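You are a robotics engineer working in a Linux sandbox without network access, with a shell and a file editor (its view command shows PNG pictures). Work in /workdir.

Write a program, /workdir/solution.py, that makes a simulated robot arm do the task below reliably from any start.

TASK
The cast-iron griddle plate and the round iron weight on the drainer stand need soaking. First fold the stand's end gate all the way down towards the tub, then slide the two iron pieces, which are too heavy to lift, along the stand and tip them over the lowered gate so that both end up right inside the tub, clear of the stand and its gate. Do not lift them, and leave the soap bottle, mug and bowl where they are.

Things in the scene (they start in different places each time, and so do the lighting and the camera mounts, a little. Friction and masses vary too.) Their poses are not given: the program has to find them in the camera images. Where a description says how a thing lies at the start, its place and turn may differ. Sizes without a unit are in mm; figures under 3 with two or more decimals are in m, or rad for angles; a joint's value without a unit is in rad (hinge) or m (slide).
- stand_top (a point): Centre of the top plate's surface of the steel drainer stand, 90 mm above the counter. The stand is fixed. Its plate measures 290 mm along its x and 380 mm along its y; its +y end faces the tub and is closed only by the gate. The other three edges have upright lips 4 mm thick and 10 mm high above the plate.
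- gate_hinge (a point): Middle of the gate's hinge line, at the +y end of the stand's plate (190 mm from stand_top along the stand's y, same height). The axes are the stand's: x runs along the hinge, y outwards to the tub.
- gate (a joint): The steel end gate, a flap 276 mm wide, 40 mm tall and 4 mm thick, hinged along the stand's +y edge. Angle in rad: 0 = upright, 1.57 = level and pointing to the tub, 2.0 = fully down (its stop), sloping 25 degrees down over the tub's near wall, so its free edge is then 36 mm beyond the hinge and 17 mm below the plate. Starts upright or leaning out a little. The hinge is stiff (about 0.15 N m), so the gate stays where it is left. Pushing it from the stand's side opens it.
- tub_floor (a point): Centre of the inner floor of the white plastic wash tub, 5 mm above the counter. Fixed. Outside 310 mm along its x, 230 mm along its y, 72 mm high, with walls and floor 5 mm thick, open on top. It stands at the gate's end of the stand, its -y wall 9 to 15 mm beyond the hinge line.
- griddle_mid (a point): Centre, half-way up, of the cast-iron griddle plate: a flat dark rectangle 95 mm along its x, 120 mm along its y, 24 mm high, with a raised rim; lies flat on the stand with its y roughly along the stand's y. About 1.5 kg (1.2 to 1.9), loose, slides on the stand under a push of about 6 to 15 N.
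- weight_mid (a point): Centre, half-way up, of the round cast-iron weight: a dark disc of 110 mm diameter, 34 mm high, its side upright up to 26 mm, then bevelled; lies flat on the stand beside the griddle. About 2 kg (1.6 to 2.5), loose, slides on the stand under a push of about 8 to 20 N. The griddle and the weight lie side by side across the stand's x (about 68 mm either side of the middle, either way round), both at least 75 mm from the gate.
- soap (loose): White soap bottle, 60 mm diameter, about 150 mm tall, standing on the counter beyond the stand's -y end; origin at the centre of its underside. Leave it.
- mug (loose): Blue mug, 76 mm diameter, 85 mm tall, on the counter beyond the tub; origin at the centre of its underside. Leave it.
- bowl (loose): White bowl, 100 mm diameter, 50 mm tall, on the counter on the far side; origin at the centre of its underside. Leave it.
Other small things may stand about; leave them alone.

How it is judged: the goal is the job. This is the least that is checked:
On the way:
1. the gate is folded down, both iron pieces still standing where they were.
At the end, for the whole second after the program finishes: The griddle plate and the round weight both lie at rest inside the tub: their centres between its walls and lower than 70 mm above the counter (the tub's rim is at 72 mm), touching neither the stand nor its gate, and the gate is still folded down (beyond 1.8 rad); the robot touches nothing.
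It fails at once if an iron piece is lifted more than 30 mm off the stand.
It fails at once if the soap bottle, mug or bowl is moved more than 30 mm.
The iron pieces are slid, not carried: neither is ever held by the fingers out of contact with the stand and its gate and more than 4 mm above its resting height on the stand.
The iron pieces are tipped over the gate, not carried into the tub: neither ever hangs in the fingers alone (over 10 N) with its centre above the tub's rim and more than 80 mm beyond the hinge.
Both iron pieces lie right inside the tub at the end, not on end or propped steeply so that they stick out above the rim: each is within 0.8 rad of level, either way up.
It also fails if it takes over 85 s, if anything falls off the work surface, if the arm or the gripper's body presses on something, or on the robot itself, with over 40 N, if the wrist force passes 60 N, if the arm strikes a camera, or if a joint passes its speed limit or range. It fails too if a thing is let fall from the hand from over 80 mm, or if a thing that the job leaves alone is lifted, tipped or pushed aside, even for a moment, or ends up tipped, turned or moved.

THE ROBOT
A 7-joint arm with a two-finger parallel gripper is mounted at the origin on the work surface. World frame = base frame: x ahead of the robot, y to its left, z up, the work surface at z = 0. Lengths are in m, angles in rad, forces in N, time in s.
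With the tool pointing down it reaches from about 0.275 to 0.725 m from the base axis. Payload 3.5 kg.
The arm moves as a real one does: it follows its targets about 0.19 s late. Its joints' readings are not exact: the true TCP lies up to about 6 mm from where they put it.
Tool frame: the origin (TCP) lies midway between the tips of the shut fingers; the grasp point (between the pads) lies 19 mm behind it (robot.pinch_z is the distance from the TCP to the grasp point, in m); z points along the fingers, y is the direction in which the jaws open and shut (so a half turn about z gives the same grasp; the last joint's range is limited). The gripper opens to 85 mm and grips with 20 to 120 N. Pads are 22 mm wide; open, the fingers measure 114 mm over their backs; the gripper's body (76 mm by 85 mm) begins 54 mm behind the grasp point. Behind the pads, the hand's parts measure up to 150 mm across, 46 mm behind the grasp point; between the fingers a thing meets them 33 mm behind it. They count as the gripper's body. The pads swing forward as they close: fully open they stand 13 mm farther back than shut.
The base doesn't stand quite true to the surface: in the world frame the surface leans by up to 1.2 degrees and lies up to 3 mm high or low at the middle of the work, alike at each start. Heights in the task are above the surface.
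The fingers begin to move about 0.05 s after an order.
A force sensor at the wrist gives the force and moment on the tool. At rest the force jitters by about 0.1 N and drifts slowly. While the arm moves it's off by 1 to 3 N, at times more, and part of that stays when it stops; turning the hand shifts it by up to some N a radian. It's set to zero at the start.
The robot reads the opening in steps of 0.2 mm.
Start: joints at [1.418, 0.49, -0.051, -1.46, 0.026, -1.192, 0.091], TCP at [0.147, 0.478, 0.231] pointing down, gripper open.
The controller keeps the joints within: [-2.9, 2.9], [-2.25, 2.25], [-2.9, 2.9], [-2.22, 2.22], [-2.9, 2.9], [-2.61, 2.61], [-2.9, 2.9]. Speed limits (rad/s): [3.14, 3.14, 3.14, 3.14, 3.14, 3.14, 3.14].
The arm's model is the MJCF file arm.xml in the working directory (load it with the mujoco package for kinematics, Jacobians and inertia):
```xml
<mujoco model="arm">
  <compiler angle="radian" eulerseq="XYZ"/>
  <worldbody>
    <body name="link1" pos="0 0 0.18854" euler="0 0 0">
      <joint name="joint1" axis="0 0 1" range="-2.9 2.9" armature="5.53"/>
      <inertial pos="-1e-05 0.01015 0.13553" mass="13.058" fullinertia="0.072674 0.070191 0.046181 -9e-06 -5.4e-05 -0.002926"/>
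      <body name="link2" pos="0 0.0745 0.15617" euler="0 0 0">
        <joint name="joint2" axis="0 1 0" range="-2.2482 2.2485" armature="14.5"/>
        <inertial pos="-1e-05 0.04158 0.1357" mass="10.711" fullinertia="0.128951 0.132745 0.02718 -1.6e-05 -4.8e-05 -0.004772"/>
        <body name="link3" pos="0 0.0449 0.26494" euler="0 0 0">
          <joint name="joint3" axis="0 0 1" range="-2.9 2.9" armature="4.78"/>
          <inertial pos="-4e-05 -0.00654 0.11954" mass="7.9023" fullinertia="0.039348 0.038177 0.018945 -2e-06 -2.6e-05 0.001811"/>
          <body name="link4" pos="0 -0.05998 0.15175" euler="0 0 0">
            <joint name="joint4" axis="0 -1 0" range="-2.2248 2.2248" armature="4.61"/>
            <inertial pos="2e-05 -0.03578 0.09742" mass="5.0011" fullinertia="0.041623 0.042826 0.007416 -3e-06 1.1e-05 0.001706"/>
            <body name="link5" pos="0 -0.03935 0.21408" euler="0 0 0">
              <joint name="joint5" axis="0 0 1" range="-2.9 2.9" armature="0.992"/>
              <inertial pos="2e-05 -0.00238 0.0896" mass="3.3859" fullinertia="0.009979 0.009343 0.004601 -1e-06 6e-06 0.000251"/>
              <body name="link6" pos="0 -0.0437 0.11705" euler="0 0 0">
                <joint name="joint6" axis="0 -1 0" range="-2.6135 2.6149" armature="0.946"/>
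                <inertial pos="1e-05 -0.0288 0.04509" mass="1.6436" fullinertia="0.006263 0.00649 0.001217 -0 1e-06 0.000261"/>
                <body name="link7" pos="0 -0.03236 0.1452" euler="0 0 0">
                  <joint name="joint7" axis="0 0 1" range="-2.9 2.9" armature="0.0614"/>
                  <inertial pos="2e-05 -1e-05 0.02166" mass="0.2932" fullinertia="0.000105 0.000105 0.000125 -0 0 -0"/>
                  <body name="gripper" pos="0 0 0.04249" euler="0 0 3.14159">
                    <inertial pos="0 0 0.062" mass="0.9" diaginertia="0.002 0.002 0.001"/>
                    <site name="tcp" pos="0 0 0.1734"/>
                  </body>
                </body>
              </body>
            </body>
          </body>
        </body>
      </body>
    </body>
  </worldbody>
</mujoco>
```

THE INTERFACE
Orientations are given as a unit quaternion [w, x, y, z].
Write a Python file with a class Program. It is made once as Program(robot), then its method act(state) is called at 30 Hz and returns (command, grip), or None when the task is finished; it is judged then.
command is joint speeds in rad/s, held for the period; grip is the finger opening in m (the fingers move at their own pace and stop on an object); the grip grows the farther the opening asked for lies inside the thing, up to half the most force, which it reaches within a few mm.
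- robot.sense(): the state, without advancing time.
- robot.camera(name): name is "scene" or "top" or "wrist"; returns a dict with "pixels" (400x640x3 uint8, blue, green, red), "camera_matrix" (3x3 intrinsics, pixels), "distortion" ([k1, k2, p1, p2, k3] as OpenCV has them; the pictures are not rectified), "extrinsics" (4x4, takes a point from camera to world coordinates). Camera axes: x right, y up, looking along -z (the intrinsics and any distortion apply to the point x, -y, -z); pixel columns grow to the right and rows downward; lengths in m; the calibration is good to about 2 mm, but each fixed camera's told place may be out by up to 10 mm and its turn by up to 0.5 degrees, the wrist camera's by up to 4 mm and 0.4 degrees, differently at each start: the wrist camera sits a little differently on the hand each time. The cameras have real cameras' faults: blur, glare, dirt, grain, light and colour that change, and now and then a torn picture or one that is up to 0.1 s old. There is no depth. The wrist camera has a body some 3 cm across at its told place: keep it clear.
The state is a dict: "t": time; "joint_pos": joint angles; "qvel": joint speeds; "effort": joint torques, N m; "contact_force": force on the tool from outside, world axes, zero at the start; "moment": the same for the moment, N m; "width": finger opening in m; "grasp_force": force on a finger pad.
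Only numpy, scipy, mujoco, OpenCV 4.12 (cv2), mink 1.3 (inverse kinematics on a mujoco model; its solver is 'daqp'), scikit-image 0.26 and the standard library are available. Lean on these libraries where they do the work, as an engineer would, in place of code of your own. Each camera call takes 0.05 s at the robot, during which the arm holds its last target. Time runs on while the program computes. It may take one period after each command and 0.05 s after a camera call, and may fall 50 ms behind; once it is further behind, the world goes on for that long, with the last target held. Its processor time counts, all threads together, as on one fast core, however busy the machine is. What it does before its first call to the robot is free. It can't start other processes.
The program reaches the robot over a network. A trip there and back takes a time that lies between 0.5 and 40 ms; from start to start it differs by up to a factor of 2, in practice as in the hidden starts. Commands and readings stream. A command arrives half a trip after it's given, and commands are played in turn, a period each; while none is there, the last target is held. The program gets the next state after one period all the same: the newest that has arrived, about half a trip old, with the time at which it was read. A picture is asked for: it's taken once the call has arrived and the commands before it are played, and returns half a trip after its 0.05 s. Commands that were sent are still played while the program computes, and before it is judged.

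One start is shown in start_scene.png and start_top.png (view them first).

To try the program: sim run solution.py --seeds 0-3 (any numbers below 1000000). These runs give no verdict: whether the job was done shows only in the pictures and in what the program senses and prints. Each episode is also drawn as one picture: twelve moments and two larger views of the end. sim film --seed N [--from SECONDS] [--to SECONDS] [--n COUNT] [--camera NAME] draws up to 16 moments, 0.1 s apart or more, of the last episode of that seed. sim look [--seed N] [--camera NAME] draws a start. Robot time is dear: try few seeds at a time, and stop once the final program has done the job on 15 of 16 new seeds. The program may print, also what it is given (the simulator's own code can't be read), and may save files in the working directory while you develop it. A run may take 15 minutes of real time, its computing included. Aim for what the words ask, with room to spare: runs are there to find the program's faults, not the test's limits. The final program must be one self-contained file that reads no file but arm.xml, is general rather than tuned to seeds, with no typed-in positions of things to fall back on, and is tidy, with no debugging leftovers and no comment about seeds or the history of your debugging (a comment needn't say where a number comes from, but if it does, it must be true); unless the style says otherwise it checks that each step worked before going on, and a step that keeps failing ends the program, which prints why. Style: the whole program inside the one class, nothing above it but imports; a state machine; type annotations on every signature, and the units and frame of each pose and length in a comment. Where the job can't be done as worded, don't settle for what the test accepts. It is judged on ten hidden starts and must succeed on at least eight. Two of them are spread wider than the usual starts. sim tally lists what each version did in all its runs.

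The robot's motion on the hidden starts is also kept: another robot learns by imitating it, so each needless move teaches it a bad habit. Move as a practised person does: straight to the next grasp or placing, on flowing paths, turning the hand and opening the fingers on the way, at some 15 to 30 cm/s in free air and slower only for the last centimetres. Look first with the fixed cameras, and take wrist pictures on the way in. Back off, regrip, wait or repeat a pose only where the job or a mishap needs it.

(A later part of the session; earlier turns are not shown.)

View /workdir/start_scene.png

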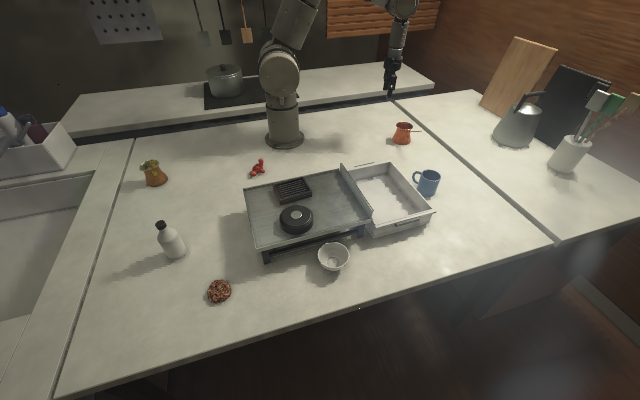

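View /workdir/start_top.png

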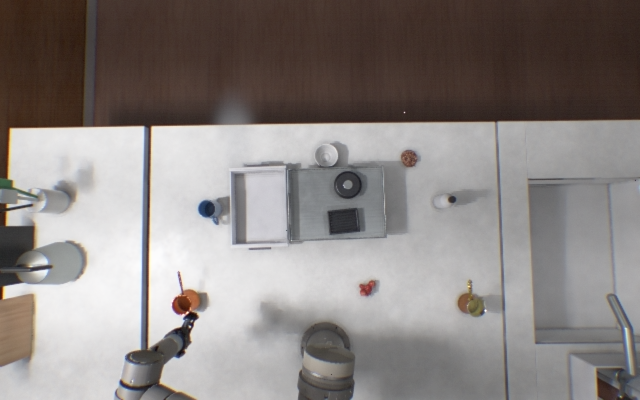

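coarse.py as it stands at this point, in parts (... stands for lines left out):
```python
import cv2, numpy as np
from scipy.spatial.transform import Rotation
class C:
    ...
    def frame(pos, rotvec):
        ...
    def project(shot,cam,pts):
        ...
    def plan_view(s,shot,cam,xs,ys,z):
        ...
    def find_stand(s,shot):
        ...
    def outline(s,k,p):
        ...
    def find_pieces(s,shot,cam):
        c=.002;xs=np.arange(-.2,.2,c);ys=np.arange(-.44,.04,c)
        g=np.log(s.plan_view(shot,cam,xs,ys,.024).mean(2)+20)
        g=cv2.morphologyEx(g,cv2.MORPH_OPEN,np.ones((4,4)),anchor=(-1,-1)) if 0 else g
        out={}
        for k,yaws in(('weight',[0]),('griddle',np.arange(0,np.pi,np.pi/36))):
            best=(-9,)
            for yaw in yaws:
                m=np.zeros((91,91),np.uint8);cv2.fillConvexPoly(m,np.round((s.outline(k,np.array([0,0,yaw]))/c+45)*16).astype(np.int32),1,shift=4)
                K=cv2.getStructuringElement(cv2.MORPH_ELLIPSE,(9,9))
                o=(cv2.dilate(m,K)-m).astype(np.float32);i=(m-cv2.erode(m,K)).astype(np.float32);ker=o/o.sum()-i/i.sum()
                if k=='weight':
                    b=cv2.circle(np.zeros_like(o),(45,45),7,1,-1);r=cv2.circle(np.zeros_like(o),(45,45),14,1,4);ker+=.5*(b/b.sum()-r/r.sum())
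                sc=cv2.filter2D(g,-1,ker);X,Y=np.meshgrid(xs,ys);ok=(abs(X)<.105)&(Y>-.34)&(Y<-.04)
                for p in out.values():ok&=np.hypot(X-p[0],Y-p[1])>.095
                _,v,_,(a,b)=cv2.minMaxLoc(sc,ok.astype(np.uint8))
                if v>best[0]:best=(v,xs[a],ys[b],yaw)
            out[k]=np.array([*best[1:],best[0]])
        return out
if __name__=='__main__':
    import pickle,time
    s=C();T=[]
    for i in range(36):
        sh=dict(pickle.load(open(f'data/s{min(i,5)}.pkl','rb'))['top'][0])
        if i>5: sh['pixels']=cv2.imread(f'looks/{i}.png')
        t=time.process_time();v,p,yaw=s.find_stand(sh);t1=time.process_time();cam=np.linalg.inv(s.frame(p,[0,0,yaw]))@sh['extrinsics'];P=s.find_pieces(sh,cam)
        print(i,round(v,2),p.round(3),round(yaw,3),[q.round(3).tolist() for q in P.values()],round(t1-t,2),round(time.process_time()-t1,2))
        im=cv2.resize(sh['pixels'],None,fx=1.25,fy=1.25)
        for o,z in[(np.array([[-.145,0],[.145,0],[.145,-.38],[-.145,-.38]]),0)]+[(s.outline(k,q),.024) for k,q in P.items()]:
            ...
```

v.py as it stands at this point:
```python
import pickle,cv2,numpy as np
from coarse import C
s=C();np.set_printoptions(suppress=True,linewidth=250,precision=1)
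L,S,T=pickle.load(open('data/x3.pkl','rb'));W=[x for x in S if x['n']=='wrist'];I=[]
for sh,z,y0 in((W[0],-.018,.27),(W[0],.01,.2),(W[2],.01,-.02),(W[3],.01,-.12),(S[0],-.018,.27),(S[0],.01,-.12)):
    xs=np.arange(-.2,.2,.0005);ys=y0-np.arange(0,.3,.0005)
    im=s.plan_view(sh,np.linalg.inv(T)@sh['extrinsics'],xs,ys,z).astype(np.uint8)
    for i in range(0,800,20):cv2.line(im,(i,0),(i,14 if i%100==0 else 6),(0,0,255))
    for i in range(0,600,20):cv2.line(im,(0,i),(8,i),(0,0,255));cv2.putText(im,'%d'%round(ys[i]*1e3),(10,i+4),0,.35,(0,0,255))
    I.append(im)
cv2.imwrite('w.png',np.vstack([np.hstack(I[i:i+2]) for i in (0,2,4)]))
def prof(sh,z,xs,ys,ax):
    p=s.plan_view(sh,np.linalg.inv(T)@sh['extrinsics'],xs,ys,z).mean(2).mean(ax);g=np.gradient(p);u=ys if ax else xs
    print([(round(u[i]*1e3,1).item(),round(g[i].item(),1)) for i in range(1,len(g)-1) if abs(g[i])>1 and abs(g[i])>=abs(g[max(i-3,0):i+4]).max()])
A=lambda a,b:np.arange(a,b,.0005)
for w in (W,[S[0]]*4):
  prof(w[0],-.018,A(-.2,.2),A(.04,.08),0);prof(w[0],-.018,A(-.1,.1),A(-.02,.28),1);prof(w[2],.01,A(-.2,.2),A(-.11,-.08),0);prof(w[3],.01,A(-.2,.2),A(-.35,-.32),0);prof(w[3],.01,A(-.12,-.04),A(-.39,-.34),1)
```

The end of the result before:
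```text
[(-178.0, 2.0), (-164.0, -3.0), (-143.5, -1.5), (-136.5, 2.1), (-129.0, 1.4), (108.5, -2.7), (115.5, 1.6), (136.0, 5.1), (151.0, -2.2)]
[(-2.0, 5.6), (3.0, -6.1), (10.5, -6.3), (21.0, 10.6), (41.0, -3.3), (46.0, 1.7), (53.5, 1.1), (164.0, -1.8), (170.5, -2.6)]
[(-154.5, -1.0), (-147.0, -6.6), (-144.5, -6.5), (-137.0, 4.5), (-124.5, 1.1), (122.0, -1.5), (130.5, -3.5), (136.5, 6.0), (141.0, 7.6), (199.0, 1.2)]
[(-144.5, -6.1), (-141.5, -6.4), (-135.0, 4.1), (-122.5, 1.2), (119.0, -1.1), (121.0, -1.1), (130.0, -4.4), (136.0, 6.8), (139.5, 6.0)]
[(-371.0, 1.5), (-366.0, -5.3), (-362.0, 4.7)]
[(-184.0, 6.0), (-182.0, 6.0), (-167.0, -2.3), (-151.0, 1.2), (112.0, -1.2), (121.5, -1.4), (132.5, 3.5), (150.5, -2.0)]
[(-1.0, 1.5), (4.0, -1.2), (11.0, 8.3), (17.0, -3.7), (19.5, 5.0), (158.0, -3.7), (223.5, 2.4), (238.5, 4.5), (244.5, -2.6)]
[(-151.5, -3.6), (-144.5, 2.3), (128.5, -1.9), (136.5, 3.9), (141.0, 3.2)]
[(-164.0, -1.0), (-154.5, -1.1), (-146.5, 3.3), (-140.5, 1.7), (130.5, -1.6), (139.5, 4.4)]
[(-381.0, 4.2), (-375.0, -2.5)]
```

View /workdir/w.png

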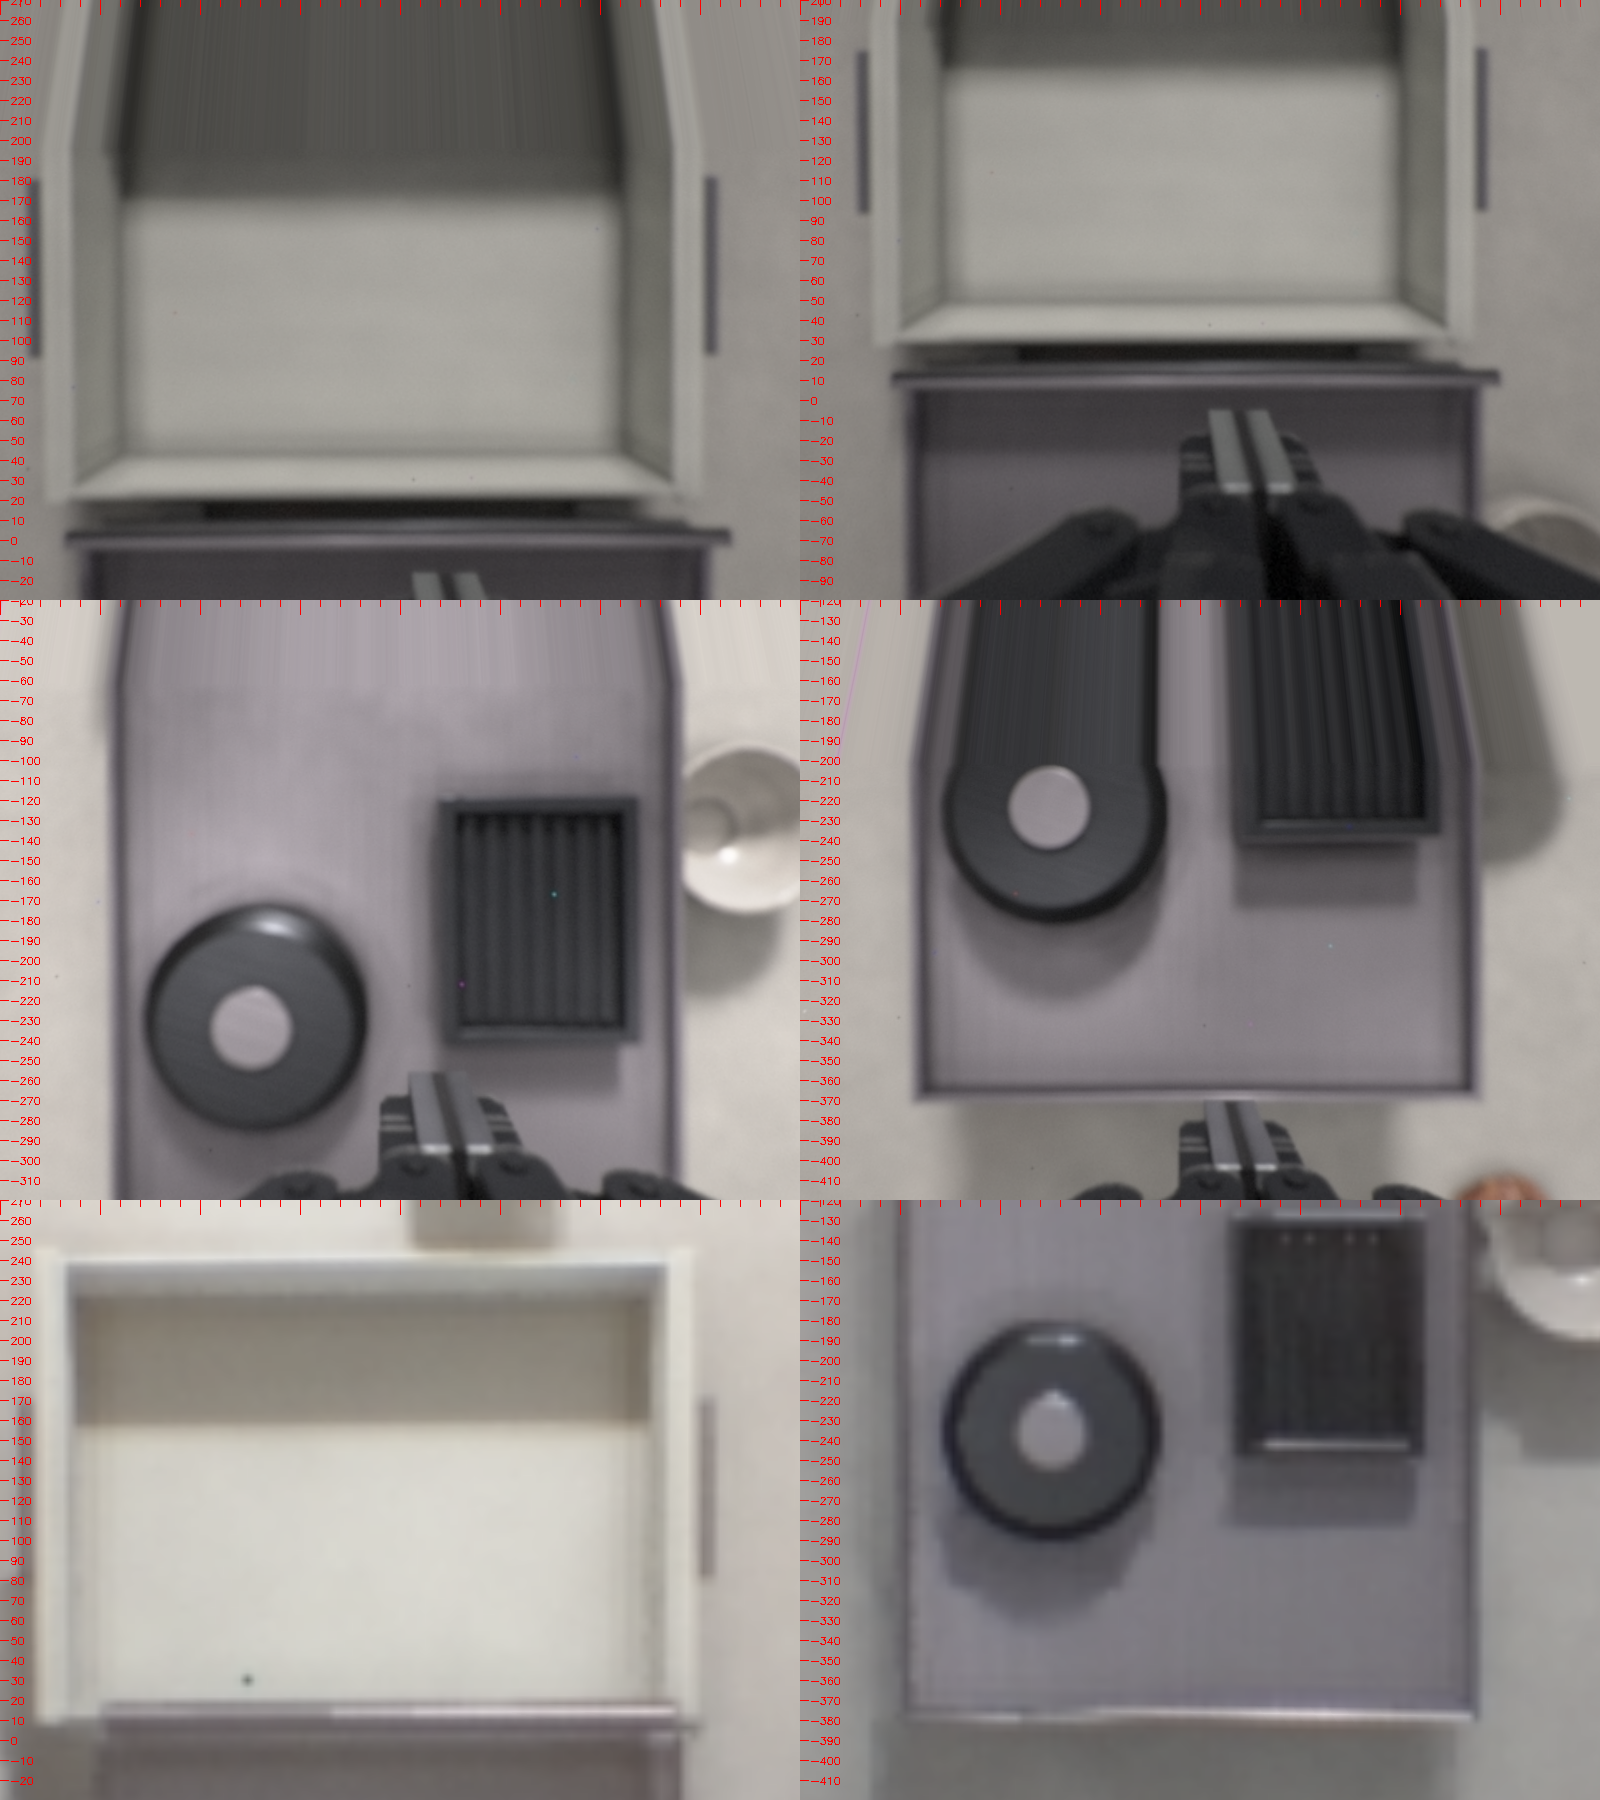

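```bash
cd /workdir; cat > solution.py <<'E'
from collections import Counter, deque
from collections.abc import Callable, Generator
from itertools import product

import cv2
import mink
import mujoco
import numpy as np
from numpy.typing import ArrayLike
from scipy.spatial.transform import Rotation


class Program:
    """Folds the stand's gate down, then slides both iron pieces over it into the tub.

    A state machine: each state is a generator that yields one joint-speed
    command per period and returns the name of the next state.

    Units are m, rad, s and N. Unless marked "world", everything is in the STAND
    frame: origin at the middle of the hinge, x along the hinge, y towards the
    tub, z up from the plate.
      hand pose:  (x, y, z, yaw) of the point midway between the fingertips, the
                  fingers pointing down; at yaw 0 they stand side by side along x
                  and push towards +y, the wrist camera leading.
      piece pose: (x, y, yaw) of its centre; at yaw 0 the griddle is long along y.
      probes:     (groups, samples, 2, 3) pairs of points either side of an edge,
                  the darker side first.
    """

    PERIOD = 1 / 30                           # s
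    TIME_LIMIT = 82.0                         # s
    MAX_TRIES = 3                             # per step

    STAND_HEIGHT = 0.090                      # m, plate above the counter
    STAND_HALF = 0.145                        # m, along x
    STAND_LENGTH = 0.380                      # m, along y
    LIP_THICK, LIP_HEIGHT = 0.004, 0.010      # m
    GATE_SLOPE = 2.0 - np.pi / 2              # rad below level when fully down
    GATE_REACH = 0.036                        # m, y of the lowered gate's free edge
    TUB_HALF = 0.150                          # m, inside, along x
    TUB_NEAR, TUB_FAR = 0.012, 0.242          # m, y of the tub's outer faces
    TUB_RIM, TUB_FLOOR = -0.018, -0.085       # m, z
    GRIDDLE_HALF = np.array([0.0475, 0.060])  # m, along its own x and y
    WEIGHT_RADIUS = 0.055                     # m
    SIDE_HEIGHT = 0.025                       # m, upright side of either piece

    PAD_HALF = 0.011                          # m, half a finger along the push
    FINGER_THICK = 0.0145                     # m, a finger across the push
    PUSH_OPENING = 0.050                      # m, two contacts keep a piece on course
    PUSH_HEIGHT = 0.010                       # m, z of the fingertips
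    RUN_UP = 0.009                            # m, fingers to piece when set down
    LOOK_HEIGHT = 0.095                       # m, z of the fingertips above a piece
    FREE_SPEED, PUSH_SPEED = 0.26, 0.09       # m/s
    NEAR_SPEED, TOUCH_SPEED = 0.06, 0.018     # m/s
    TURN_SPEED = 1.2                          # rad/s
    BLEND = np.hanning(13)[1:-1]              # weights that round the path off in time

    def __init__(self, robot: object) -> None:
        self.robot = robot
        model = mujoco.MjModel.from_xml_path("arm.xml")
        self.commanded = mink.Configuration(model)
        self.measured = mink.Configuration(model)
        self.tcp_task = mink.FrameTask("tcp", "site", 1.0, 0.5)
        self.elbow_task = mink.PostureTask(model, [0, 0, 0.02, 0, 0, 0, 0], gain=0.05)
        self.elbow_task.set_target(np.zeros(7))
        self.limits = [mink.ConfigurationLimit(model, min_distance_from_limits=0.02)]

        self.sensed: dict = {}
        self.grip = 0.085                         # m, opening asked for
        self.stand = np.eye(4)                    # stand frame -> world
        self.tub_x = 0.0                          # m, x of the tub's middle
        self.pieces: dict[str, np.ndarray] = {}   # poses of the pieces on the stand
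        self.taken: list[np.ndarray] = []         # m, (x, half width) of the lanes used
        self.piece = ""                           # the piece being worked on
        self.push: dict[str, np.ndarray] = {}     # its push, see _candidate_pushes
        self.gate_x = 0.0                         # m, x at which the gate is pushed
        self.press_y = 0.032                      # m, hand y when pressing the gate home
        self.trail: deque = deque(maxlen=len(self.BLEND))  # latest hand goals, world
        self.give = 0.0                           # m, how far the hand has yielded upwards
        self.tries: Counter = Counter()
        self.machine = self._run()

    def act(self, state: dict) -> tuple[np.ndarray, float] | None:
        self.sensed = state
        if state["t"] > self.TIME_LIMIT:
            print("Giving up: out of time.")
            return None
        speeds = next(self.machine, None)
        return None if speeds is None else (speeds, self.grip)

    # ---------------------------------------------------------------- states

    def _run(self) -> Generator[np.ndarray, None, None]:
        states = {
            "SURVEY": self._survey,
            "REACH_GATE": self._reach_gate,
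            "FOLD_GATE": self._fold_gate,
            "REACH_PIECE": self._reach_piece,
            "SET_DOWN": self._set_down,
            "SLIDE": self._slide,
            "TIP": self._tip,
            "INSPECT": self._inspect,
            "RESURVEY": self._resurvey,
            "FAILED": self._failed,
        }
        state = "SURVEY"
        while state != "DONE":
            state = yield from states[state]()

    def _retry(self, state: str, trouble: str) -> str:
        """The state to recover in, or FAILED if this trouble keeps coming back."""
        self.tries[trouble] += 1
        if self.tries[trouble] < self.MAX_TRIES:
            print(f"Trying again: {trouble}.")
            return state
        print(f"Giving up: {trouble}.")
        return "FAILED"

    def _survey(self) -> Generator[np.ndarray, None, str]:
        """Find the stand, the tub and the pieces from above."""
        yield np.zeros(7)
        shot = self._shoot("top", 3)
        if not self._find_stand(shot):
            return self._retry("SURVEY", "the stand is not to be seen")
        self.pieces = self._find_pieces(shot)
        if len(self.pieces) < 2:
            return self._retry("SURVEY", "the two iron pieces are not both to be seen")
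        yield np.zeros(7)
        self.commanded.update(self.sensed["joint_pos"])
        self._restart_path(self._hand())
        return "REACH_GATE"

    def _reach_gate(self) -> Generator[np.ndarray, None, str]:
        """Fly in over the gate, shutting the fingers, and fix the hinge on the way down."""
        self.grip = 0.0
        self.gate_x = self._choose_gate_x()
        x = np.clip(self.gate_x, -0.06, 0.06)
        yield from self._move([[x, 0.005, 0.140, 0]], self.FREE_SPEED)
        yield from self._move([[x, -0.002, 0.108, 0]], self.NEAR_SPEED)
        if not self._refine_hinge(self._shoot("wrist")):
            return self._retry("REACH_GATE", "the wrist camera does not find the hinge")
        return "FOLD_GATE"

    def _fold_gate(self) -> Generator[np.ndarray, None, str]:
        """Push the gate over from behind and press it down until its stop is felt."""
        x, y = self.gate_x, self.press_y
        rest = self._force()

        def resisted() -> bool:
            return self._force()[2] - rest[2] > 17.0

        yield from self._move([[x, -0.026, 0.060, 0]], 0.15)
        swing = [[x, -0.024, 0.026, 0], [x, 0.010, 0.020, 0], [x, y - 0.004, 0.010, 0], [x, y, 0.001, 0]]
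        stopped = (yield from self._move(swing, self.NEAR_SPEED, resisted)) or (
            yield from self._move([[x, y, -0.028, 0]], self.TOUCH_SPEED, resisted))
        # The fingertips' rear edge bears on the flap's upper face, 2 mm off the hinge line.
        hand = self._hand()
        excess = hand[2] - (0.002 - (hand[1] - self.PAD_HALF) * np.tan(self.GATE_SLOPE))
        if not stopped or excess > 0.008:
            self.press_y += 0.006 if stopped else -0.008
            yield from self._rise()
            return self._retry("FOLD_GATE", "the gate's stop was not felt where it should be")
        self.stand[2, 3] += 0.6 * excess  # touch and sight share the say in the plate's height
        return "REACH_PIECE"

    def _reach_piece(self) -> Generator[np.ndarray, None, str]:
        """Arch over to the back of the next piece and measure it on the way down."""
        yield from self._move([self._goal() + [0, 0, 0.025, 0]], self.FREE_SPEED)
        self._plan_push(list(self.pieces))
        self.grip = self.PUSH_OPENING
        start, above = self._goal(), self._at_height(self.push["hand"][0], self.LOOK_HEIGHT)
        crest = self._at_height(start, self.LOOK_HEIGHT)
        t = np.linspace(0, 1, 12)[1:, None]
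        arch = (1 - t) ** 3 * start + 3 * t * (1 - t) * crest + t ** 3 * above
        yield from self._move(arch, self.FREE_SPEED)
        yield from self._move([above - [0, 0, 0.030, 0]], self.NEAR_SPEED)
        pose, score = self._refine_piece(self._shoot("wrist"), self.piece, self.pieces[self.piece])
        if score < 0.25:
            return self._retry("RESURVEY", f"the {self.piece} is not where it was seen")
        self.pieces[self.piece] = pose
        yield from self._move([above - [0, 0, 0.034, 0]], self.NEAR_SPEED)
        self._plan_push([self.piece], above)
        return "SET_DOWN"

    def _set_down(self) -> Generator[np.ndarray, None, str]:
        """Lower the fingers behind the piece; where a lip lies under them, feel for it."""
        start = self.push["hand"][0]
        on_lip = start[2] > self.PUSH_HEIGHT
        rest = self._force()

        def touched() -> bool:
            return self._force()[2] - rest[2] > 4.0

        yield from self._move([self._at_height(start, 0.042)], self.PUSH_SPEED)
        hit = yield from self._move([start + [0, 0, 0.003, 0]], self.NEAR_SPEED, touched)
        if not hit:
            low = 0.002 if on_lip else self.PUSH_HEIGHT
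            hit = yield from self._move([self._at_height(start, low)], self.TOUCH_SPEED, touched)
        if hit:
            excess = self._hand()[2] - (self.LIP_HEIGHT if on_lip else 0.0)
            if excess > 0.009:
                return self._retry("RESURVEY", f"the fingers find no room behind the {self.piece}")
            self.stand[2, 3] += excess
        yield from self._move([start], self.NEAR_SPEED)
        return "SLIDE"

    def _slide(self) -> Generator[np.ndarray, None, str]:
        """Push the piece along its curve until its centre is at the hinge."""
        if not (yield from self._shove(self.push["hand"][1:2], self.NEAR_SPEED)) or not (
                yield from self._shove(self.push["hand"][2:], self.PUSH_SPEED)):
            return self._retry("RESURVEY", f"the {self.piece} will not slide")
        return "TIP"

    def _tip(self) -> Generator[np.ndarray, None, str]:
        x = self.push["lane"][0]
        yield from self._shove([[x, -0.016, 0.016, 0]], self.NEAR_SPEED)
        yield from self._settle()
        self._shoot("wrist"); self._shoot("scene")
        yield from self._shove([[x, 0.011, 0.005, 0], [x, 0.040, -0.007, 0], [x, 0.10, -0.007, 0]], self.NEAR_SPEED)
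        del self.pieces[self.piece]
        self.taken.append(self.push["lane"])
        return "REACH_PIECE" if self.pieces else "INSPECT"

    def _inspect(self) -> Generator[np.ndarray, None, str]:
        yield from self._move([self._goal() + [0, 0, 0.04, 0], [self.tub_x, 0.085, 0.16, 0]], self.FREE_SPEED)
        yield from self._settle()
        self._shoot("wrist"); self._shoot("scene")
        return "DONE"

    def _resurvey(self) -> Generator[np.ndarray, None, str]:
        yield from self._rise()
        return "FAILED"

    def _failed(self) -> Generator[np.ndarray, None, str]:
        """Leave the hand clear of everything."""
        if self.trail:
            yield from self._rise()
            yield from self._settle()
        return "DONE"

    # ---------------------------------------------------------------- motion

    def _move(self, poses: ArrayLike, speed: float,
              until: Callable[[], bool] | None = None) -> Generator[np.ndarray, None, bool]:
        """Lead the hand through hand poses at `speed` (m/s); True if `until` halted it."""
        for pose in np.asarray(poses, float):
            arrived = False
            while not arrived:
                if until is not None and until():
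                    self._restart_path(self._hand())
                    return True
                arrived = self._advance(pose, speed)
                self.give *= 0.9
                yield self._command()
        return False

    def _shove(self, poses: ArrayLike, speed: float) -> Generator[np.ndarray, None, bool]:
        """Like _move, but slow down under load and yield upwards; False if jammed."""
        for pose in np.asarray(poses, float):
            arrived = False
            while not arrived:
                force = self._force()
                load = np.linalg.norm(force)
                if load > 42.0:
                    self._restart_path(self._hand())
                    return False
                self.give = np.clip(self.give + 0.0012 * (force[2] - 3.0) * self.PERIOD, 0.0, 0.03)
                arrived = self._advance(pose, speed * np.interp(load, [18.0, 34.0], [1.0, 0.15]))
                yield self._command()
        return True

    def _rise(self) -> Generator[np.ndarray, None, None]:
        """Go straight up until the fingers clear the pieces and the gate."""
        goal = self._goal()
        yield from self._move([self._at_height(goal, max(goal[2], 0.07))], 0.15)

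    def _settle(self) -> Generator[np.ndarray, None, None]:
        """Let the arm catch up with its goal."""
        for _ in range(len(self.BLEND) + 6):
            self.trail.append(self.trail[-1])
            yield self._command()

    def _advance(self, pose: np.ndarray, speed: float) -> bool:
        """Move the goal one period towards a hand pose; True once within half a step of it."""
        goal = self._goal()
        gap = pose - goal
        steps = max(np.linalg.norm(gap[:3]) / speed, abs(gap[3]) / self.TURN_SPEED) / self.PERIOD
        self.trail.append(self._carry(self.stand, goal + gap / max(steps, 1.0)))
        return steps < 1.5

    def _restart_path(self, pose: np.ndarray) -> None:
        """Drop whatever motion is pending and hold this hand pose."""
        self.give = 0.0
        self.trail.extend([self._carry(self.stand, pose)] * len(self.BLEND))

    def _command(self) -> np.ndarray:
        """Joint speeds (rad/s) that take the hand to the blend of its latest goals."""
        x, y, z, yaw = np.average(self.trail, axis=0, weights=self.BLEND)  # world
        target = self._frame([x, y, z + self.give - self._tip_setback()], yaw)
        target[:3, :3] = target[:3, :3] @ [[0, 1, 0], [1, 0, 0], [0, 0, -1]]
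        self.tcp_task.set_target(mink.SE3.from_matrix(target))
        speeds = mink.solve_ik(self.commanded, [self.tcp_task, self.elbow_task], self.PERIOD,
                               "daqp", damping=1e-5, limits=self.limits)
        speeds /= max(1.0, np.abs(speeds).max() / 1.8)
        self.commanded.integrate_inplace(speeds, self.PERIOD)
        return speeds

    def _goal(self) -> np.ndarray:
        """The hand pose last asked for."""
        return self._carry(np.linalg.inv(self.stand), self.trail[-1])

    def _hand(self) -> np.ndarray:
        """The hand pose according to the joint readings."""
        self.measured.update(self.sensed["joint_pos"])
        tcp = self.measured.get_transform_frame_to_world("tcp", "site").as_matrix()
        pose = np.r_[tcp[:2, 3], tcp[2, 3] + self._tip_setback(), np.arctan2(tcp[1, 1], tcp[0, 1])]
        return self._carry(np.linalg.inv(self.stand), pose)

    def _tip_setback(self) -> float:
        """How far (m) the fingertips stand behind the TCP: they swing on 57 mm links."""
        return 0.0567 - np.sqrt(0.057 ** 2 - (self.sensed["width"] / 2 - 0.006) ** 2)

    def _force(self) -> np.ndarray:
        """Force on the hand (N, stand axes)."""
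        return self.sensed["contact_force"] @ self.stand[:3, :3]

    # -------------------------------------------------------------- planning

    def _choose_gate_x(self) -> float:
        """An x (m) near the gate's middle with room for the shut fingers behind it."""
        xs = np.linspace(-0.11, 0.11, 45)
        spots = np.c_[xs, np.full_like(xs, -0.026)]
        room = np.min([self._distance(name, pose, spots) for name, pose in self.pieces.items()], axis=0)
        return xs[np.argmax(np.minimum(room, 0.04) - 0.05 * np.abs(xs))]

    def _plan_push(self, choices: list[str], near: np.ndarray | None = None) -> None:
        """Pick the next piece and its push, leaving the other piece a lane of its own.

        Pushes that begin close to the hand pose `near` are preferred.
        """
        best = np.inf
        for name in choices:
            other = next((n for n in self.pieces if n != name), None)
            pushes = self._candidate_pushes(name, other)
            cost = pushes["cost"] + sum(self._crowding(pushes["lane"], lane) for lane in self.taken)
            if other is not None:
                later = self._candidate_pushes(other, None)
                order = np.argsort(later["cost"])
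                keep = order[np.unique(later["lane"][order, 0], return_index=True)[1]]
                crowding = self._crowding(pushes["lane"][:, None], later["lane"][keep])
                cost = cost + (later["cost"][keep] + crowding).min(axis=1)
            if near is not None:
                cost = cost + np.linalg.norm((pushes["hand"][:, 0] - near) * [60, 60, 0, 3], axis=1)
            i = np.argmin(cost)
            total = cost[i] - 3.0 * self.pieces[name][1]  # the piece nearer the gate goes first
            if total < best:
                best, self.piece = total, name
                self.push = {key: value[i] for key, value in pushes.items()}

    def _candidate_pushes(self, name: str, other: str | None) -> dict[str, np.ndarray]:
        """Curves that take a piece's centre to the hinge, the fingers square behind it.

        For each curve: "hand", its hand poses, beginning with the set-down; "lane",
        the piece's final (x, half width) in m; and "cost".
        """
        pose = self.pieces[name]
        if name == "griddle":
            quarters = np.floor(-pose[2] / (np.pi / 2)) + np.arange(2)
            faces = [(pose[2] + k * np.pi / 2, self.GRIDDLE_HALF[1 - int(k) % 2]) for k in quarters]
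            slips, tightest = (-0.15, 0.0, 0.15), 0.11  # rad off the face's normal; m, turning radius
        else:
            depth = np.sqrt(self.WEIGHT_RADIUS ** 2 - (self.PUSH_OPENING / 2) ** 2)
            faces = [(yaw, depth) for yaw in np.linspace(-1.0, 1.0, 11)]
            slips, tightest = (0.0,), 0.06
        options = product(faces, slips, np.linspace(-0.08, 0.08, 17), (-0.25, 0.0, 0.25))
        first, depth, slip, lane, last = np.array([(*face, *rest) for face, *rest in options]).T

        # A cubic Hermite curve for the centre; hand and piece turn with its tangent.
        t = np.linspace(0, 1, 14)[:, None]
        chord = (np.c_[lane, np.full_like(lane, max(0.0, pose[1] + 0.01))] - pose[:2])[:, None]
        length = np.linalg.norm(chord, axis=2, keepdims=True)
        leave = length * self._turn([0, 1], (first + slip)[:, None])
        arrive = length * self._turn([0, 1], (last + slip)[:, None])
        centre = pose[:2] + t * t * (3 - 2 * t) * chord + t * (1 - t) ** 2 * leave - t * t * (1 - t) * arrive
        tangent = 6 * t * (1 - t) * chord + (1 - t) * (1 - 3 * t) * leave + t * (3 * t - 2) * arrive
        yaw = np.arctan2(-tangent[..., 0], tangent[..., 1]) - slip[:, None]
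        turns = np.abs(np.diff(yaw))
        bend = (turns / np.linalg.norm(np.diff(centre, axis=1), axis=2)).max(axis=1)
        poses = np.dstack([centre, yaw + (pose[2] - first)[:, None]])
        if name == "griddle":
            half = np.abs(np.dstack([np.cos(poses[..., 2]), np.sin(poses[..., 2])])) @ self.GRIDDLE_HALF
        else:
            half = np.full_like(yaw, self.WEIGHT_RADIUS)

        ahead = self._turn([0, 1], yaw)
        hand = centre - (depth[:, None, None] + self.PAD_HALF) * ahead
        hand = np.concatenate([hand[:, :1] - self.RUN_UP * ahead[:, :1], hand], axis=1)
        yaw = np.c_[yaw[:, 0], yaw]
        corners = [(side * (self.PUSH_OPENING / 2 + out), along) for side, out, along
                   in product((-1, 1), (0, self.FINGER_THICK), (-self.PAD_HALF, self.PAD_HALF))]
        fingers = hand[:, :, None] + self._turn(corners, yaw[..., None])
        to_lip = np.minimum(self.STAND_HALF - np.abs(fingers[..., 0]),
                            self.STAND_LENGTH + fingers[..., 1]).min(axis=2) - self.LIP_THICK
        over_lip = cv2.dilate(np.uint8(to_lip < 0.005), np.ones((1, 3))) > 0
        height = np.where(over_lip, self.LIP_HEIGHT + 0.005, self.PUSH_HEIGHT)

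        cost = (turns.sum(axis=1) + 4 * np.abs(last) + 3 * np.abs(slip) + over_lip.any(axis=1)
                + 3 * over_lip.mean(axis=1) + 20 * np.maximum(bend * tightest - 1, 0) ** 2)
        extent = np.abs(centre[..., 0]) + half
        cost += self._shortfall(self.STAND_HALF - self.LIP_THICK - extent[:, 3:].max(axis=1), 0.014)
        cost += self._shortfall(self.TUB_HALF - np.abs(lane - self.tub_x) - half[:, -1], 0.022)
        if other is not None:
            obstacle = self.pieces[other]
            cost += 2 * self._shortfall(self._distance(other, obstacle, fingers).min(axis=(1, 2)), 0.010)
            griddle, weight = (poses, obstacle) if name == "griddle" else (obstacle, poses)
            between = self._distance("griddle", griddle, weight[..., :2]) - self.WEIGHT_RADIUS
            cost += self._shortfall(between.min(axis=1), 0.010)
        return {"hand": np.dstack([hand, height, yaw]), "lane": np.c_[lane, half[:, -1]], "cost": cost}

    def _crowding(self, lane: np.ndarray, other: np.ndarray) -> np.ndarray:
        """Cost of two lanes, each (x, half width) in m, lying close together."""
        gap = np.abs(lane[..., 0] - other[..., 0]) - lane[..., 1] - other[..., 1]
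        return 0.15 * self._shortfall(gap, 0.030)

    @staticmethod
    def _shortfall(gap: np.ndarray, wanted: float) -> np.ndarray:
        """Cost of a gap (m) being narrower than wanted."""
        return (np.maximum(wanted - gap, 0) / 0.005) ** 2

    # ------------------------------------------------------------ perception

    def _find_stand(self, shot: dict) -> bool:
        """Search a top picture for the outline of stand and tub; sets stand and tub_x."""
        cell = 0.004                        # m per cell of the plan view
        axis = np.arange(-150, 151) * cell
        middle = [0.5, 0.0, self.STAND_HEIGHT]  # m, world: the middle of the arm's reach
        self.stand = self._frame(middle, 0.0)
        view = self._plan_view(shot, axis, axis, 0.0)
        tub_y = (self.TUB_NEAR + self.TUB_FAR) / 2

        def at(image: np.ndarray, x: float, y: float) -> np.ndarray:
            return np.roll(image, (-round(y / cell), -round(x / cell)), (0, 1))

        best = -np.inf
        for yaw in np.arange(-0.7, 0.701, 0.025):
            turned = cv2.warpAffine(view, cv2.getRotationMatrix2D((150, 150), np.degrees(yaw), 1),
                                    view.shape, borderMode=cv2.BORDER_REPLICATE)
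            across = np.abs(cv2.blur(cv2.Sobel(turned, -1, 1, 0), (1, 9)))
            along = np.abs(cv2.blur(cv2.Sobel(turned, -1, 0, 1), (9, 1)))
            across, along = across / (across + 0.2), along / (along + 0.2)
            side = cv2.dilate(cv2.blur(across, (1, 95)), np.ones((1, 2)))
            wall = cv2.dilate(cv2.blur(across, (1, 55)), np.ones((1, 9)))
            end = cv2.dilate(cv2.blur(along, (71, 1)), np.ones((3, 1)))
            shade = cv2.blur(turned, (55, 45))
            score = (sum(at(side, s * self.STAND_HALF, -self.STAND_LENGTH / 2)
                         + 0.5 * at(wall, s * (self.TUB_HALF + 0.005), tub_y) for s in (-1, 1))
                     + end + at(end, 0, -self.STAND_LENGTH) + 0.5 * at(end, 0, self.TUB_FAR)
                     + 2 * np.clip(at(shade, 0, tub_y) - at(shade, 0, -self.STAND_LENGTH / 2), -0.3, 0.3))
            _, peak, _, (col, row) = cv2.minMaxLoc(score[95:-55, 60:-60])
            if peak > best:
                best = peak
                self.stand = self._frame(middle, yaw) @ self._frame([axis[col + 60], axis[row + 95], 0], 0.0)

        lips = []
        for inset in (0.0, self.LIP_THICK):
            x, y = self.STAND_HALF - inset, inset - self.STAND_LENGTH
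            lips.append(self._probes([[-x, -0.01], [-x, y], [x, y], [x, -0.01]], self.LIP_HEIGHT, 0.003))
        shift, _ = self._fit(shot, np.concatenate(lips), [0.008, 0.008, 0, 0.03], signed=False,
                             pivot=[0, -self.STAND_LENGTH / 2])
        self.stand = self.stand @ shift
        walls = [self._probes([[s * x, 0.03], [s * x, 0.23]], self.TUB_RIM, 0.003)
                 for s in (-1, 1) for x in (self.TUB_HALF, self.TUB_HALF + 0.014)]  # the rim's two edges
        self.tub_x = self._fit(shot, np.concatenate(walls), [0.02, 0, 0, 0], signed=False)[0][0, 3]
        return best > 3.0

    def _find_pieces(self, shot: dict) -> dict[str, np.ndarray]:
        """Poses of the pieces that a top picture shows on the stand."""
        cell = 0.003  # m per cell of the plan view
        xs, ys = np.arange(-0.2, 0.2, cell), np.arange(-0.44, 0.1, cell)
        view = self._plan_view(shot, xs, ys, self.SIDE_HEIGHT)
        grid = np.dstack(np.meshgrid(xs, ys))
        free = (np.abs(grid[..., 0]) < 0.105) & (grid[..., 1] > -0.34) & (grid[..., 1] < 0.01)
        patch = np.dstack(np.meshgrid(*[np.arange(-29, 30) * cell] * 2))

        def band(distance: np.ndarray, low: float, high: float) -> np.ndarray:
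            inside = (distance > low) & (distance <= high)
            return inside / inside.sum()

        found = {}
        for name, yaws in (("weight", [0.0]), ("griddle", np.arange(0, np.pi, np.pi / 36))):
            peaks = []
            for yaw in yaws:
                distance = self._distance(name, np.array([0, 0, yaw]), patch)
                kernel = band(distance, 0, 0.008) - band(distance, -0.008, 0)
                if name == "weight":  # it has a bright boss in its middle
                    kernel += 0.5 * (band(distance, -1, -0.041) - band(distance, -0.031, -0.023))
                _, peak, _, (col, row) = cv2.minMaxLoc(cv2.filter2D(view, -1, kernel), np.uint8(free))
                peaks.append((peak, xs[col], ys[row], yaw))
            pose, score = self._refine_piece(shot, name, np.array(max(peaks)[1:]))
            if score > 0.25:
                found[name] = pose
                free &= self._distance(name, pose, grid) > 0.04
        return found

    def _refine_hinge(self, shot: dict) -> bool:
        """Correct the stand frame from a wrist picture taken above the gate."""
        # The side lips' inner faces show as dark lines: they give x and, by their spacing, z.
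        inner = self.STAND_HALF - self.LIP_THICK
        lines = np.concatenate([self._probes([[s * inner, -0.005], [s * inner, -0.11]], self.LIP_HEIGHT / 2, 0.0)
                                for s in (-1, 1)])
        aside = np.array([[0, 0, 0], [0.005, 0, 0]])
        across, lip_score = self._fit(shot, np.concatenate([lines + aside, lines - aside]), [0.03, 0, 0.012, 0])
        # The tub's white near wall against the dark gap under the hinge gives y.
        wall = np.concatenate([self._probes([[0.09, self.TUB_NEAR], [-0.09, self.TUB_NEAR]], self.TUB_RIM, reach)
                               for reach in (0.0015, 0.004)])
        along, wall_score = self._fit(shot, wall + across[:3, 3], [0, 0.03, 0, 0])
        if lip_score < 0.1 or wall_score < 0.4:
            return False
        self.stand = self.stand @ across @ along
        return True

    def _refine_piece(self, shot: dict, name: str, pose: np.ndarray) -> tuple[np.ndarray, float]:
        """Fit a piece's dark outline near a piece pose; gives the pose and a score up to 1."""
        eye = self._camera(shot)[:3, 3]
        reach = max(0.002, eye[2] / shot["camera_matrix"][0][0])  # m, at least a pixel
        probes = self._outline_probes(name, pose, 0.0, eye, reach)
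        span = [0.012, 0.012, 0, 0.15 if name == "griddle" else 0]
        shift, score = self._fit(shot, probes, span, pivot=pose[:2])
        return self._carry(shift, np.insert(pose, 2, 0.0))[[0, 1, 3]], score

    def _outline_probes(self, name: str, pose: np.ndarray, base: float, eye: np.ndarray,
                        reach: float) -> np.ndarray:
        """Probes round a piece lying flat at z = base, as seen from the point `eye`."""
        if name == "griddle":
            ring, groups = self.GRIDDLE_HALF * [[1, 1], [-1, 1], [-1, -1], [1, -1], [1, 1]], 6
        else:
            ring, groups = self._turn([self.WEIGHT_RADIUS, 0], np.linspace(0, 2 * np.pi, 25)), 1
        probes = self._probes(self._turn(ring, pose[2]) + pose[:2], base, reach, groups)
        hidden_side = np.sum((probes[:, :, 1] - probes[:, :, 0]) * (eye - probes[:, :, 0]), axis=-1) < 0
        probes[hidden_side, :, 2] += self.SIDE_HEIGHT
        return probes

    def _probes(self, line: ArrayLike, z: float, reach: float, groups: int = 6) -> np.ndarray:
        """Probes `reach` (m) either side of a polyline of (x, y) at height z, dark on its left."""
        line = np.asarray(line, float)
        step = np.diff(line, axis=0)[:, None]
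        points = line[:-1, None] + step * ((np.arange(4 * groups) + 0.5) / (4 * groups))[:, None]
        left = reach * self._turn(step / np.linalg.norm(step, axis=2, keepdims=True), np.pi / 2)
        return np.insert(np.stack([points + left, points - left], axis=2), 2, z, axis=3).reshape(-1, 4, 2, 3)

    def _fit(self, shot: dict, probes: np.ndarray, span: ArrayLike, signed: bool = True,
             pivot: ArrayLike = (0, 0)) -> tuple[np.ndarray, float]:
        """Shift probes by up to about +-span (x, y, z, yaw about pivot) for the most contrast.

        A coarse-to-fine grid search. Gives the 4x4 shift and a score up to 1.
        """
        span, pivot, best = np.array(span, float), np.r_[pivot, 0.0], np.zeros(4)
        count = {1: 61, 2: 19, 3: 7}[np.count_nonzero(span)]
        points = (probes - pivot).reshape(-1, 3)
        for _ in range(5):
            trials = best + np.array(list(product(*[np.linspace(-s, s, count) if s else [0] for s in span])))
            turns = Rotation.from_euler("z", -trials[:, 3:]).as_matrix()
            shade = self._sample(shot, points @ turns + (pivot + trials[:, None, :3]))
            contrast = np.diff(shade.reshape(len(trials), *probes.shape[:3])).mean(axis=(2, 3))
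            contrast = (contrast if signed else np.abs(contrast)) / (np.abs(contrast) + 0.25)
            scores = np.nansum(contrast, axis=1) / np.maximum(np.isfinite(contrast).sum(axis=1), len(probes) / 3)
            best = trials[np.argmax(scores)]
            span, count = span * (2 if count > 3 else 1.2) / (count - 1) * 0.8, 3
        return self._frame(pivot + best[:3], best[3]) @ self._frame(-pivot, 0.0), scores.max()

    def _shoot(self, camera: str, count: int = 1) -> dict:
        """A picture, with "shade": its log brightness, NaN where the hand hides the view.

        The median of several pictures is free of tears and has less grain.
        """
        shots = [self.robot.camera(camera) for _ in range(count)]
        grey = np.median([cv2.cvtColor(shot["pixels"], cv2.COLOR_BGR2GRAY) for shot in shots], axis=0)
        shade = cv2.GaussianBlur(np.log(np.float32(grey) + 20), (0, 0), 1.2 if camera == "wrist" else 0.7)
        if camera == "wrist":
            spread = 2600 * self.sensed["width"] / 2 + 55  # pixels either side of the fingers' middle
            hand = [[350 - spread, 225], [350 + spread, 225], [370 + spread, 270], [520, 270], [640, 310],
                    [640, 400], [0, 400], [0, 385], [180, 270], [330 - spread, 270]]
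            cv2.fillPoly(shade, [np.int32(hand)], np.nan)
        return {**shots[-1], "shade": shade}

    def _plan_view(self, shot: dict, xs: np.ndarray, ys: np.ndarray, z: float) -> np.ndarray:
        """The picture's shade on a level grid (m) at height z; rows follow ys."""
        view = self._sample(shot, np.insert(np.dstack(np.meshgrid(xs, ys)), 2, z, axis=2))
        return np.nan_to_num(view, nan=np.nanmedian(view))

    def _sample(self, shot: dict, points: np.ndarray) -> np.ndarray:
        """The picture's shade at (rows, columns, 3) points, NaN where it shows nothing.

        The lens model is written out as cv2.projectPoints is too slow for one period.
        """
        camera = self._camera(shot)
        local = np.float32((points - camera[:3, 3]) @ camera[:3, :3])
        x, y = -local[..., 0] / local[..., 2], local[..., 1] / local[..., 2]
        k1, k2, p1, p2, k3 = np.float32(shot["distortion"])
        (fx, _, cx), (_, fy, cy), _ = np.float32(shot["camera_matrix"])
        r2 = np.minimum(x * x + y * y, 2)
        radial = 1 + r2 * (k1 + r2 * (k2 + r2 * k3))
        cols = fx * (x * radial + 2 * p1 * x * y + p2 * (r2 + 2 * x * x)) + cx
        rows = fy * (y * radial + 2 * p2 * x * y + p1 * (r2 + 2 * y * y)) + cy
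        return cv2.remap(shot["shade"], cols, rows, cv2.INTER_LINEAR, borderValue=np.nan)

    def _camera(self, shot: dict) -> np.ndarray:
        """The 4x4 transform from a picture's camera frame to the stand frame."""
        return np.linalg.inv(self.stand) @ shot["extrinsics"]

    # -------------------------------------------------------------- geometry

    def _distance(self, name: str, pose: np.ndarray, points: np.ndarray) -> np.ndarray:
        """Distance (m, negative inside) from (x, y) points to a piece at a piece pose."""
        offset = points - pose[..., :2]
        if name == "weight":
            return np.linalg.norm(offset, axis=-1) - self.WEIGHT_RADIUS
        x, y = np.moveaxis(np.abs(self._turn(offset, -pose[..., 2])) - self.GRIDDLE_HALF, -1, 0)
        return np.hypot(np.maximum(x, 0), np.maximum(y, 0)) + np.minimum(np.maximum(x, y), 0)

    @staticmethod
    def _turn(vectors: ArrayLike, angle: ArrayLike) -> np.ndarray:
        """(x, y) vectors turned anticlockwise by angles (rad), broadcasting the two."""
        x, y = np.moveaxis(np.asarray(vectors, float), -1, 0)
        cos, sin = np.cos(angle), np.sin(angle)
        return np.stack([cos * x - sin * y, sin * x + cos * y], axis=-1)

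    @staticmethod
    def _frame(origin: ArrayLike, yaw: float) -> np.ndarray:
        """The 4x4 transform of a frame at `origin` (m), turned by `yaw` about z."""
        frame = np.eye(4)
        frame[:3, :3], frame[:3, 3] = Rotation.from_euler("z", yaw).as_matrix(), origin
        return frame

    @staticmethod
    def _carry(frame: np.ndarray, pose: np.ndarray) -> np.ndarray:
        """An (x, y, z, yaw) pose taken through a level 4x4 transform."""
        return np.r_[frame[:3, :3] @ pose[:3] + frame[:3, 3], pose[3] + np.arctan2(frame[1, 0], frame[0, 0])]

    @staticmethod
    def _at_height(pose: np.ndarray, z: float) -> np.ndarray:
        """A hand pose with its z (m) replaced."""
        return np.array([pose[0], pose[1], z, pose[3]])
E
cat > dev_tail.py <<'E'

import pickle, time, os
_P=Program
class Program(_P):
    def __init__(s,r):
        s.L=[];s.SH=[];s.tag='';s.EV=[];s.slow=[];super().__init__(r)
    def act(s,st):
        t=time.process_time();c=super().act(st);t=time.process_time()-t
        if t>.04:s.slow.append((s.tag,round(t,2)))
        if s.trail:s.L.append((s.tag,np.r_[st['t'],s._carry(np.linalg.inv(s.stand),np.average(s.trail,axis=0,weights=s.BLEND)),s._hand(),s._force(),s.give,st['width'],st['joint_pos'],s.commanded.q]))
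        if c is None:
            print('slow',s.slow);pickle.dump((s.L,s.SH,s.EV),open('data/new_%03d.pkl'%sum(f.startswith('new_') for f in os.listdir('data')) if 0 else 'data/new_%s.pkl'%s.key,'wb'));print('KEY',s.key)
        return c
    def _shoot(s,c,n=1):
        sh=super()._shoot(c,n)
        if not s.SH:s.key=str(int(abs(sh['extrinsics'][0][3])*1e8))
        s.SH.append(dict({k:v for k,v in sh.items()},n=c,tag=s.tag,t=s.sensed['t'],stand=s.stand.copy(),pieces=dict(s.pieces),piece=s.piece,w=s.sensed['width'],tub_x=s.tub_x,push=s.push,taken=list(s.taken)));return sh
    def _fit(s,shot,probes,span,signed=True,pivot=(0,0)):
        T,sc=super()._fit(shot,probes,span,signed,pivot);p=np.r_[pivot,0,1]
        s.EV.append((len(s.SH)-1,s._camera(shot),probes@T[:3,:3].T+T[:3,3]))
        s.msg+=' fit%s/%.2f/%.2f'%(((T@p-p)[:3]*1e3).round(1).tolist(),T[1,0],sc);return T,sc
def _w(n):
    f=getattr(_P,n)
    def g(s):
        s.tag=n;s.msg='';i=len(s.L);z=s.stand[2,3];r=yield from f(s)
        F=np.array([l[1][9:12] for l in s.L[i:]]+[np.zeros(3)])
        if n=='_survey':s.msg+=str({k:v.round(3).tolist() for k,v in s.pieces.items()})+str(s.stand[:2,3].round(3))
        if n=='_reach_piece':s.msg+=' %s yaw %.2f..%.2f lane %s cost %.1f'%(s.piece,s.push['hand'][0,3],s.push['hand'][-1,3],s.push['lane'].round(3),s.push['cost'])
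        print('%5.1f %s F max %.0f medy %.1f dz %.1f%s'%(s.sensed['t'],n,np.linalg.norm(F,axis=1).max(),np.median(F[:,1]),(s.stand[2,3]-z)*1e3,s.msg));return r
    setattr(Program,n,g)
for n in '_survey _reach_gate _fold_gate _reach_piece _set_down _slide _tip _follow_through _topple _inspect _resurvey'.split():
    if hasattr(_P,n):_w(n)
E
cat > dev.sh <<'E'
#!/bin/bash
cd /workdir; cat solution.py dev_tail.py $2 > dev.py; sim run dev.py --seeds $1 > out.txt 2>&1
awk '/^seed [0-9]+:/{s=$2+0} /KEY/{print "mv data/new_"$2".pkl data/r"s".pkl"}' out.txt | sh; grep -v -e KEY -e printed: out.txt | sed 's/(forces smoothed.*limit)//'
E
cat > show.py <<'E'
import pickle,cv2,numpy as np,sys
from coarse import C
rows=[]
for sd in sys.argv[1:]:
    L,SH,EV=pickle.load(open(f'data/r{sd}.pkl','rb'));I=[]
    for i,sh in enumerate(SH):
        im=sh['pixels'].copy();k=1;o=np.zeros(2)
        if sh['n']!='wrist':
            o=np.array([190,120] if sh['n']=='top' else [220,120]);k=2.5;im=cv2.resize(im[o[1]:o[1]+160,o[0]:o[0]+256],(640,400))
        for j,cam,P in EV:
            if j==i:
                for p in C.project(sh,cam,P.mean(2).reshape(-1,3))[::2]:cv2.circle(im,tuple(np.int32((p-o+.5)*k)),2,(0,0,255),-1)
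        cv2.putText(im,f"{sd} {sh['tag']} {sh['t']:.1f}",(5,390),0,.9,(0,255,255),2);I.append(cv2.resize(im,(384,240),interpolation=cv2.INTER_AREA))
    I+=[I[0]*0]*(-len(I)%5);rows+=[np.hstack(I[i:i+5]) for i in range(0,len(I),5)]
cv2.imwrite('w.png',np.vstack(rows))
E
cat > off.py <<'E'
import pickle,cv2,numpy as np,time
from solution import Program
class R:
    def camera(s,n):return s.sh
T=[]
for i in range(36):
    r=R();r.sh=dict(pickle.load(open(f'data/s{min(i,5)}.pkl','rb'))['top'][0])
    if i>5:r.sh['pixels']=cv2.imread(f'looks/{i}.png')
    p=Program(r);t=time.process_time();sh=p._shoot('top');ok=p._find_stand(sh);p.pieces=p._find_pieces(sh);t1=time.process_time()
    sc=[round(float(p._refine_piece(sh,n,q)[1]),2) for n,q in p.pieces.items()]
    c=.0015;xs=np.arange(-.19,.19,c);ys=np.arange(.1,-.41,-c);im=cv2.cvtColor(np.uint8(np.clip(np.exp(p._plan_view(sh,xs,ys,.0))-20,0,255)),8);px=lambda q:np.int32(np.c_[(q[:,0]+.19)/c,(.1-q[:,1])/c])
    cv2.circle(im,tuple(px(np.array([[p._choose_gate_x(),-.026]]))[0]),8,(0,255,255));o=[]
    for s in(-1,1):cv2.polylines(im,[px(np.array([[p.tub_x+s*.15,.06],[p.tub_x+s*.15,.1]]))],0,(0,0,255))
    for col in((0,0,255),(0,255,0)):
        t2=time.process_time();p._plan_push(list(p.pieces));o.append((p.piece,p.push['lane'].round(3).tolist(),round(float(p.push['cost']),1),round(time.process_time()-t2,3)))
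        for h in p.push['hand'][[0,4,8,11,14]]:
            for s in(-1,1):cv2.polylines(im,[px(h[:2]+p._turn([[s*.025,-.011],[s*.039,-.011],[s*.039,.011],[s*.025,.011]],h[3]))],1,col,1+int(h[2]>.0101))
        l=p.push['lane'];cv2.polylines(im,[px(np.array([[l[0]-l[1],.04+col[1]*2e-5],[l[0]+l[1],.04+col[1]*2e-5]]))],0,col,2)
        del p.pieces[p.piece];p.taken.append(l)
    cv2.putText(im,str(i),(100,20),0,.6,(255,0,0),2);print(i,ok,sc,round(p.tub_x,3),round(t1-t,2),o);T.append(im)
T+=[im*0]*4
cv2.imwrite('t.png',np.vstack([np.hstack(T[i:i+8]) for i in range(0,40,8)]))
L,S,St=pickle.load(open('data/x3.pkl','rb'))
for k in(2,3):
    r.sh=S[k];p.stand=St.copy();p.sensed={'width':0};t=time.process_time();print(p._refine_hinge(p._shoot('wrist')),(np.linalg.inv(St)@p.stand)[:3,3],time.process_time()-t)
E
OMP_NUM_THREADS=1 python off.py
```

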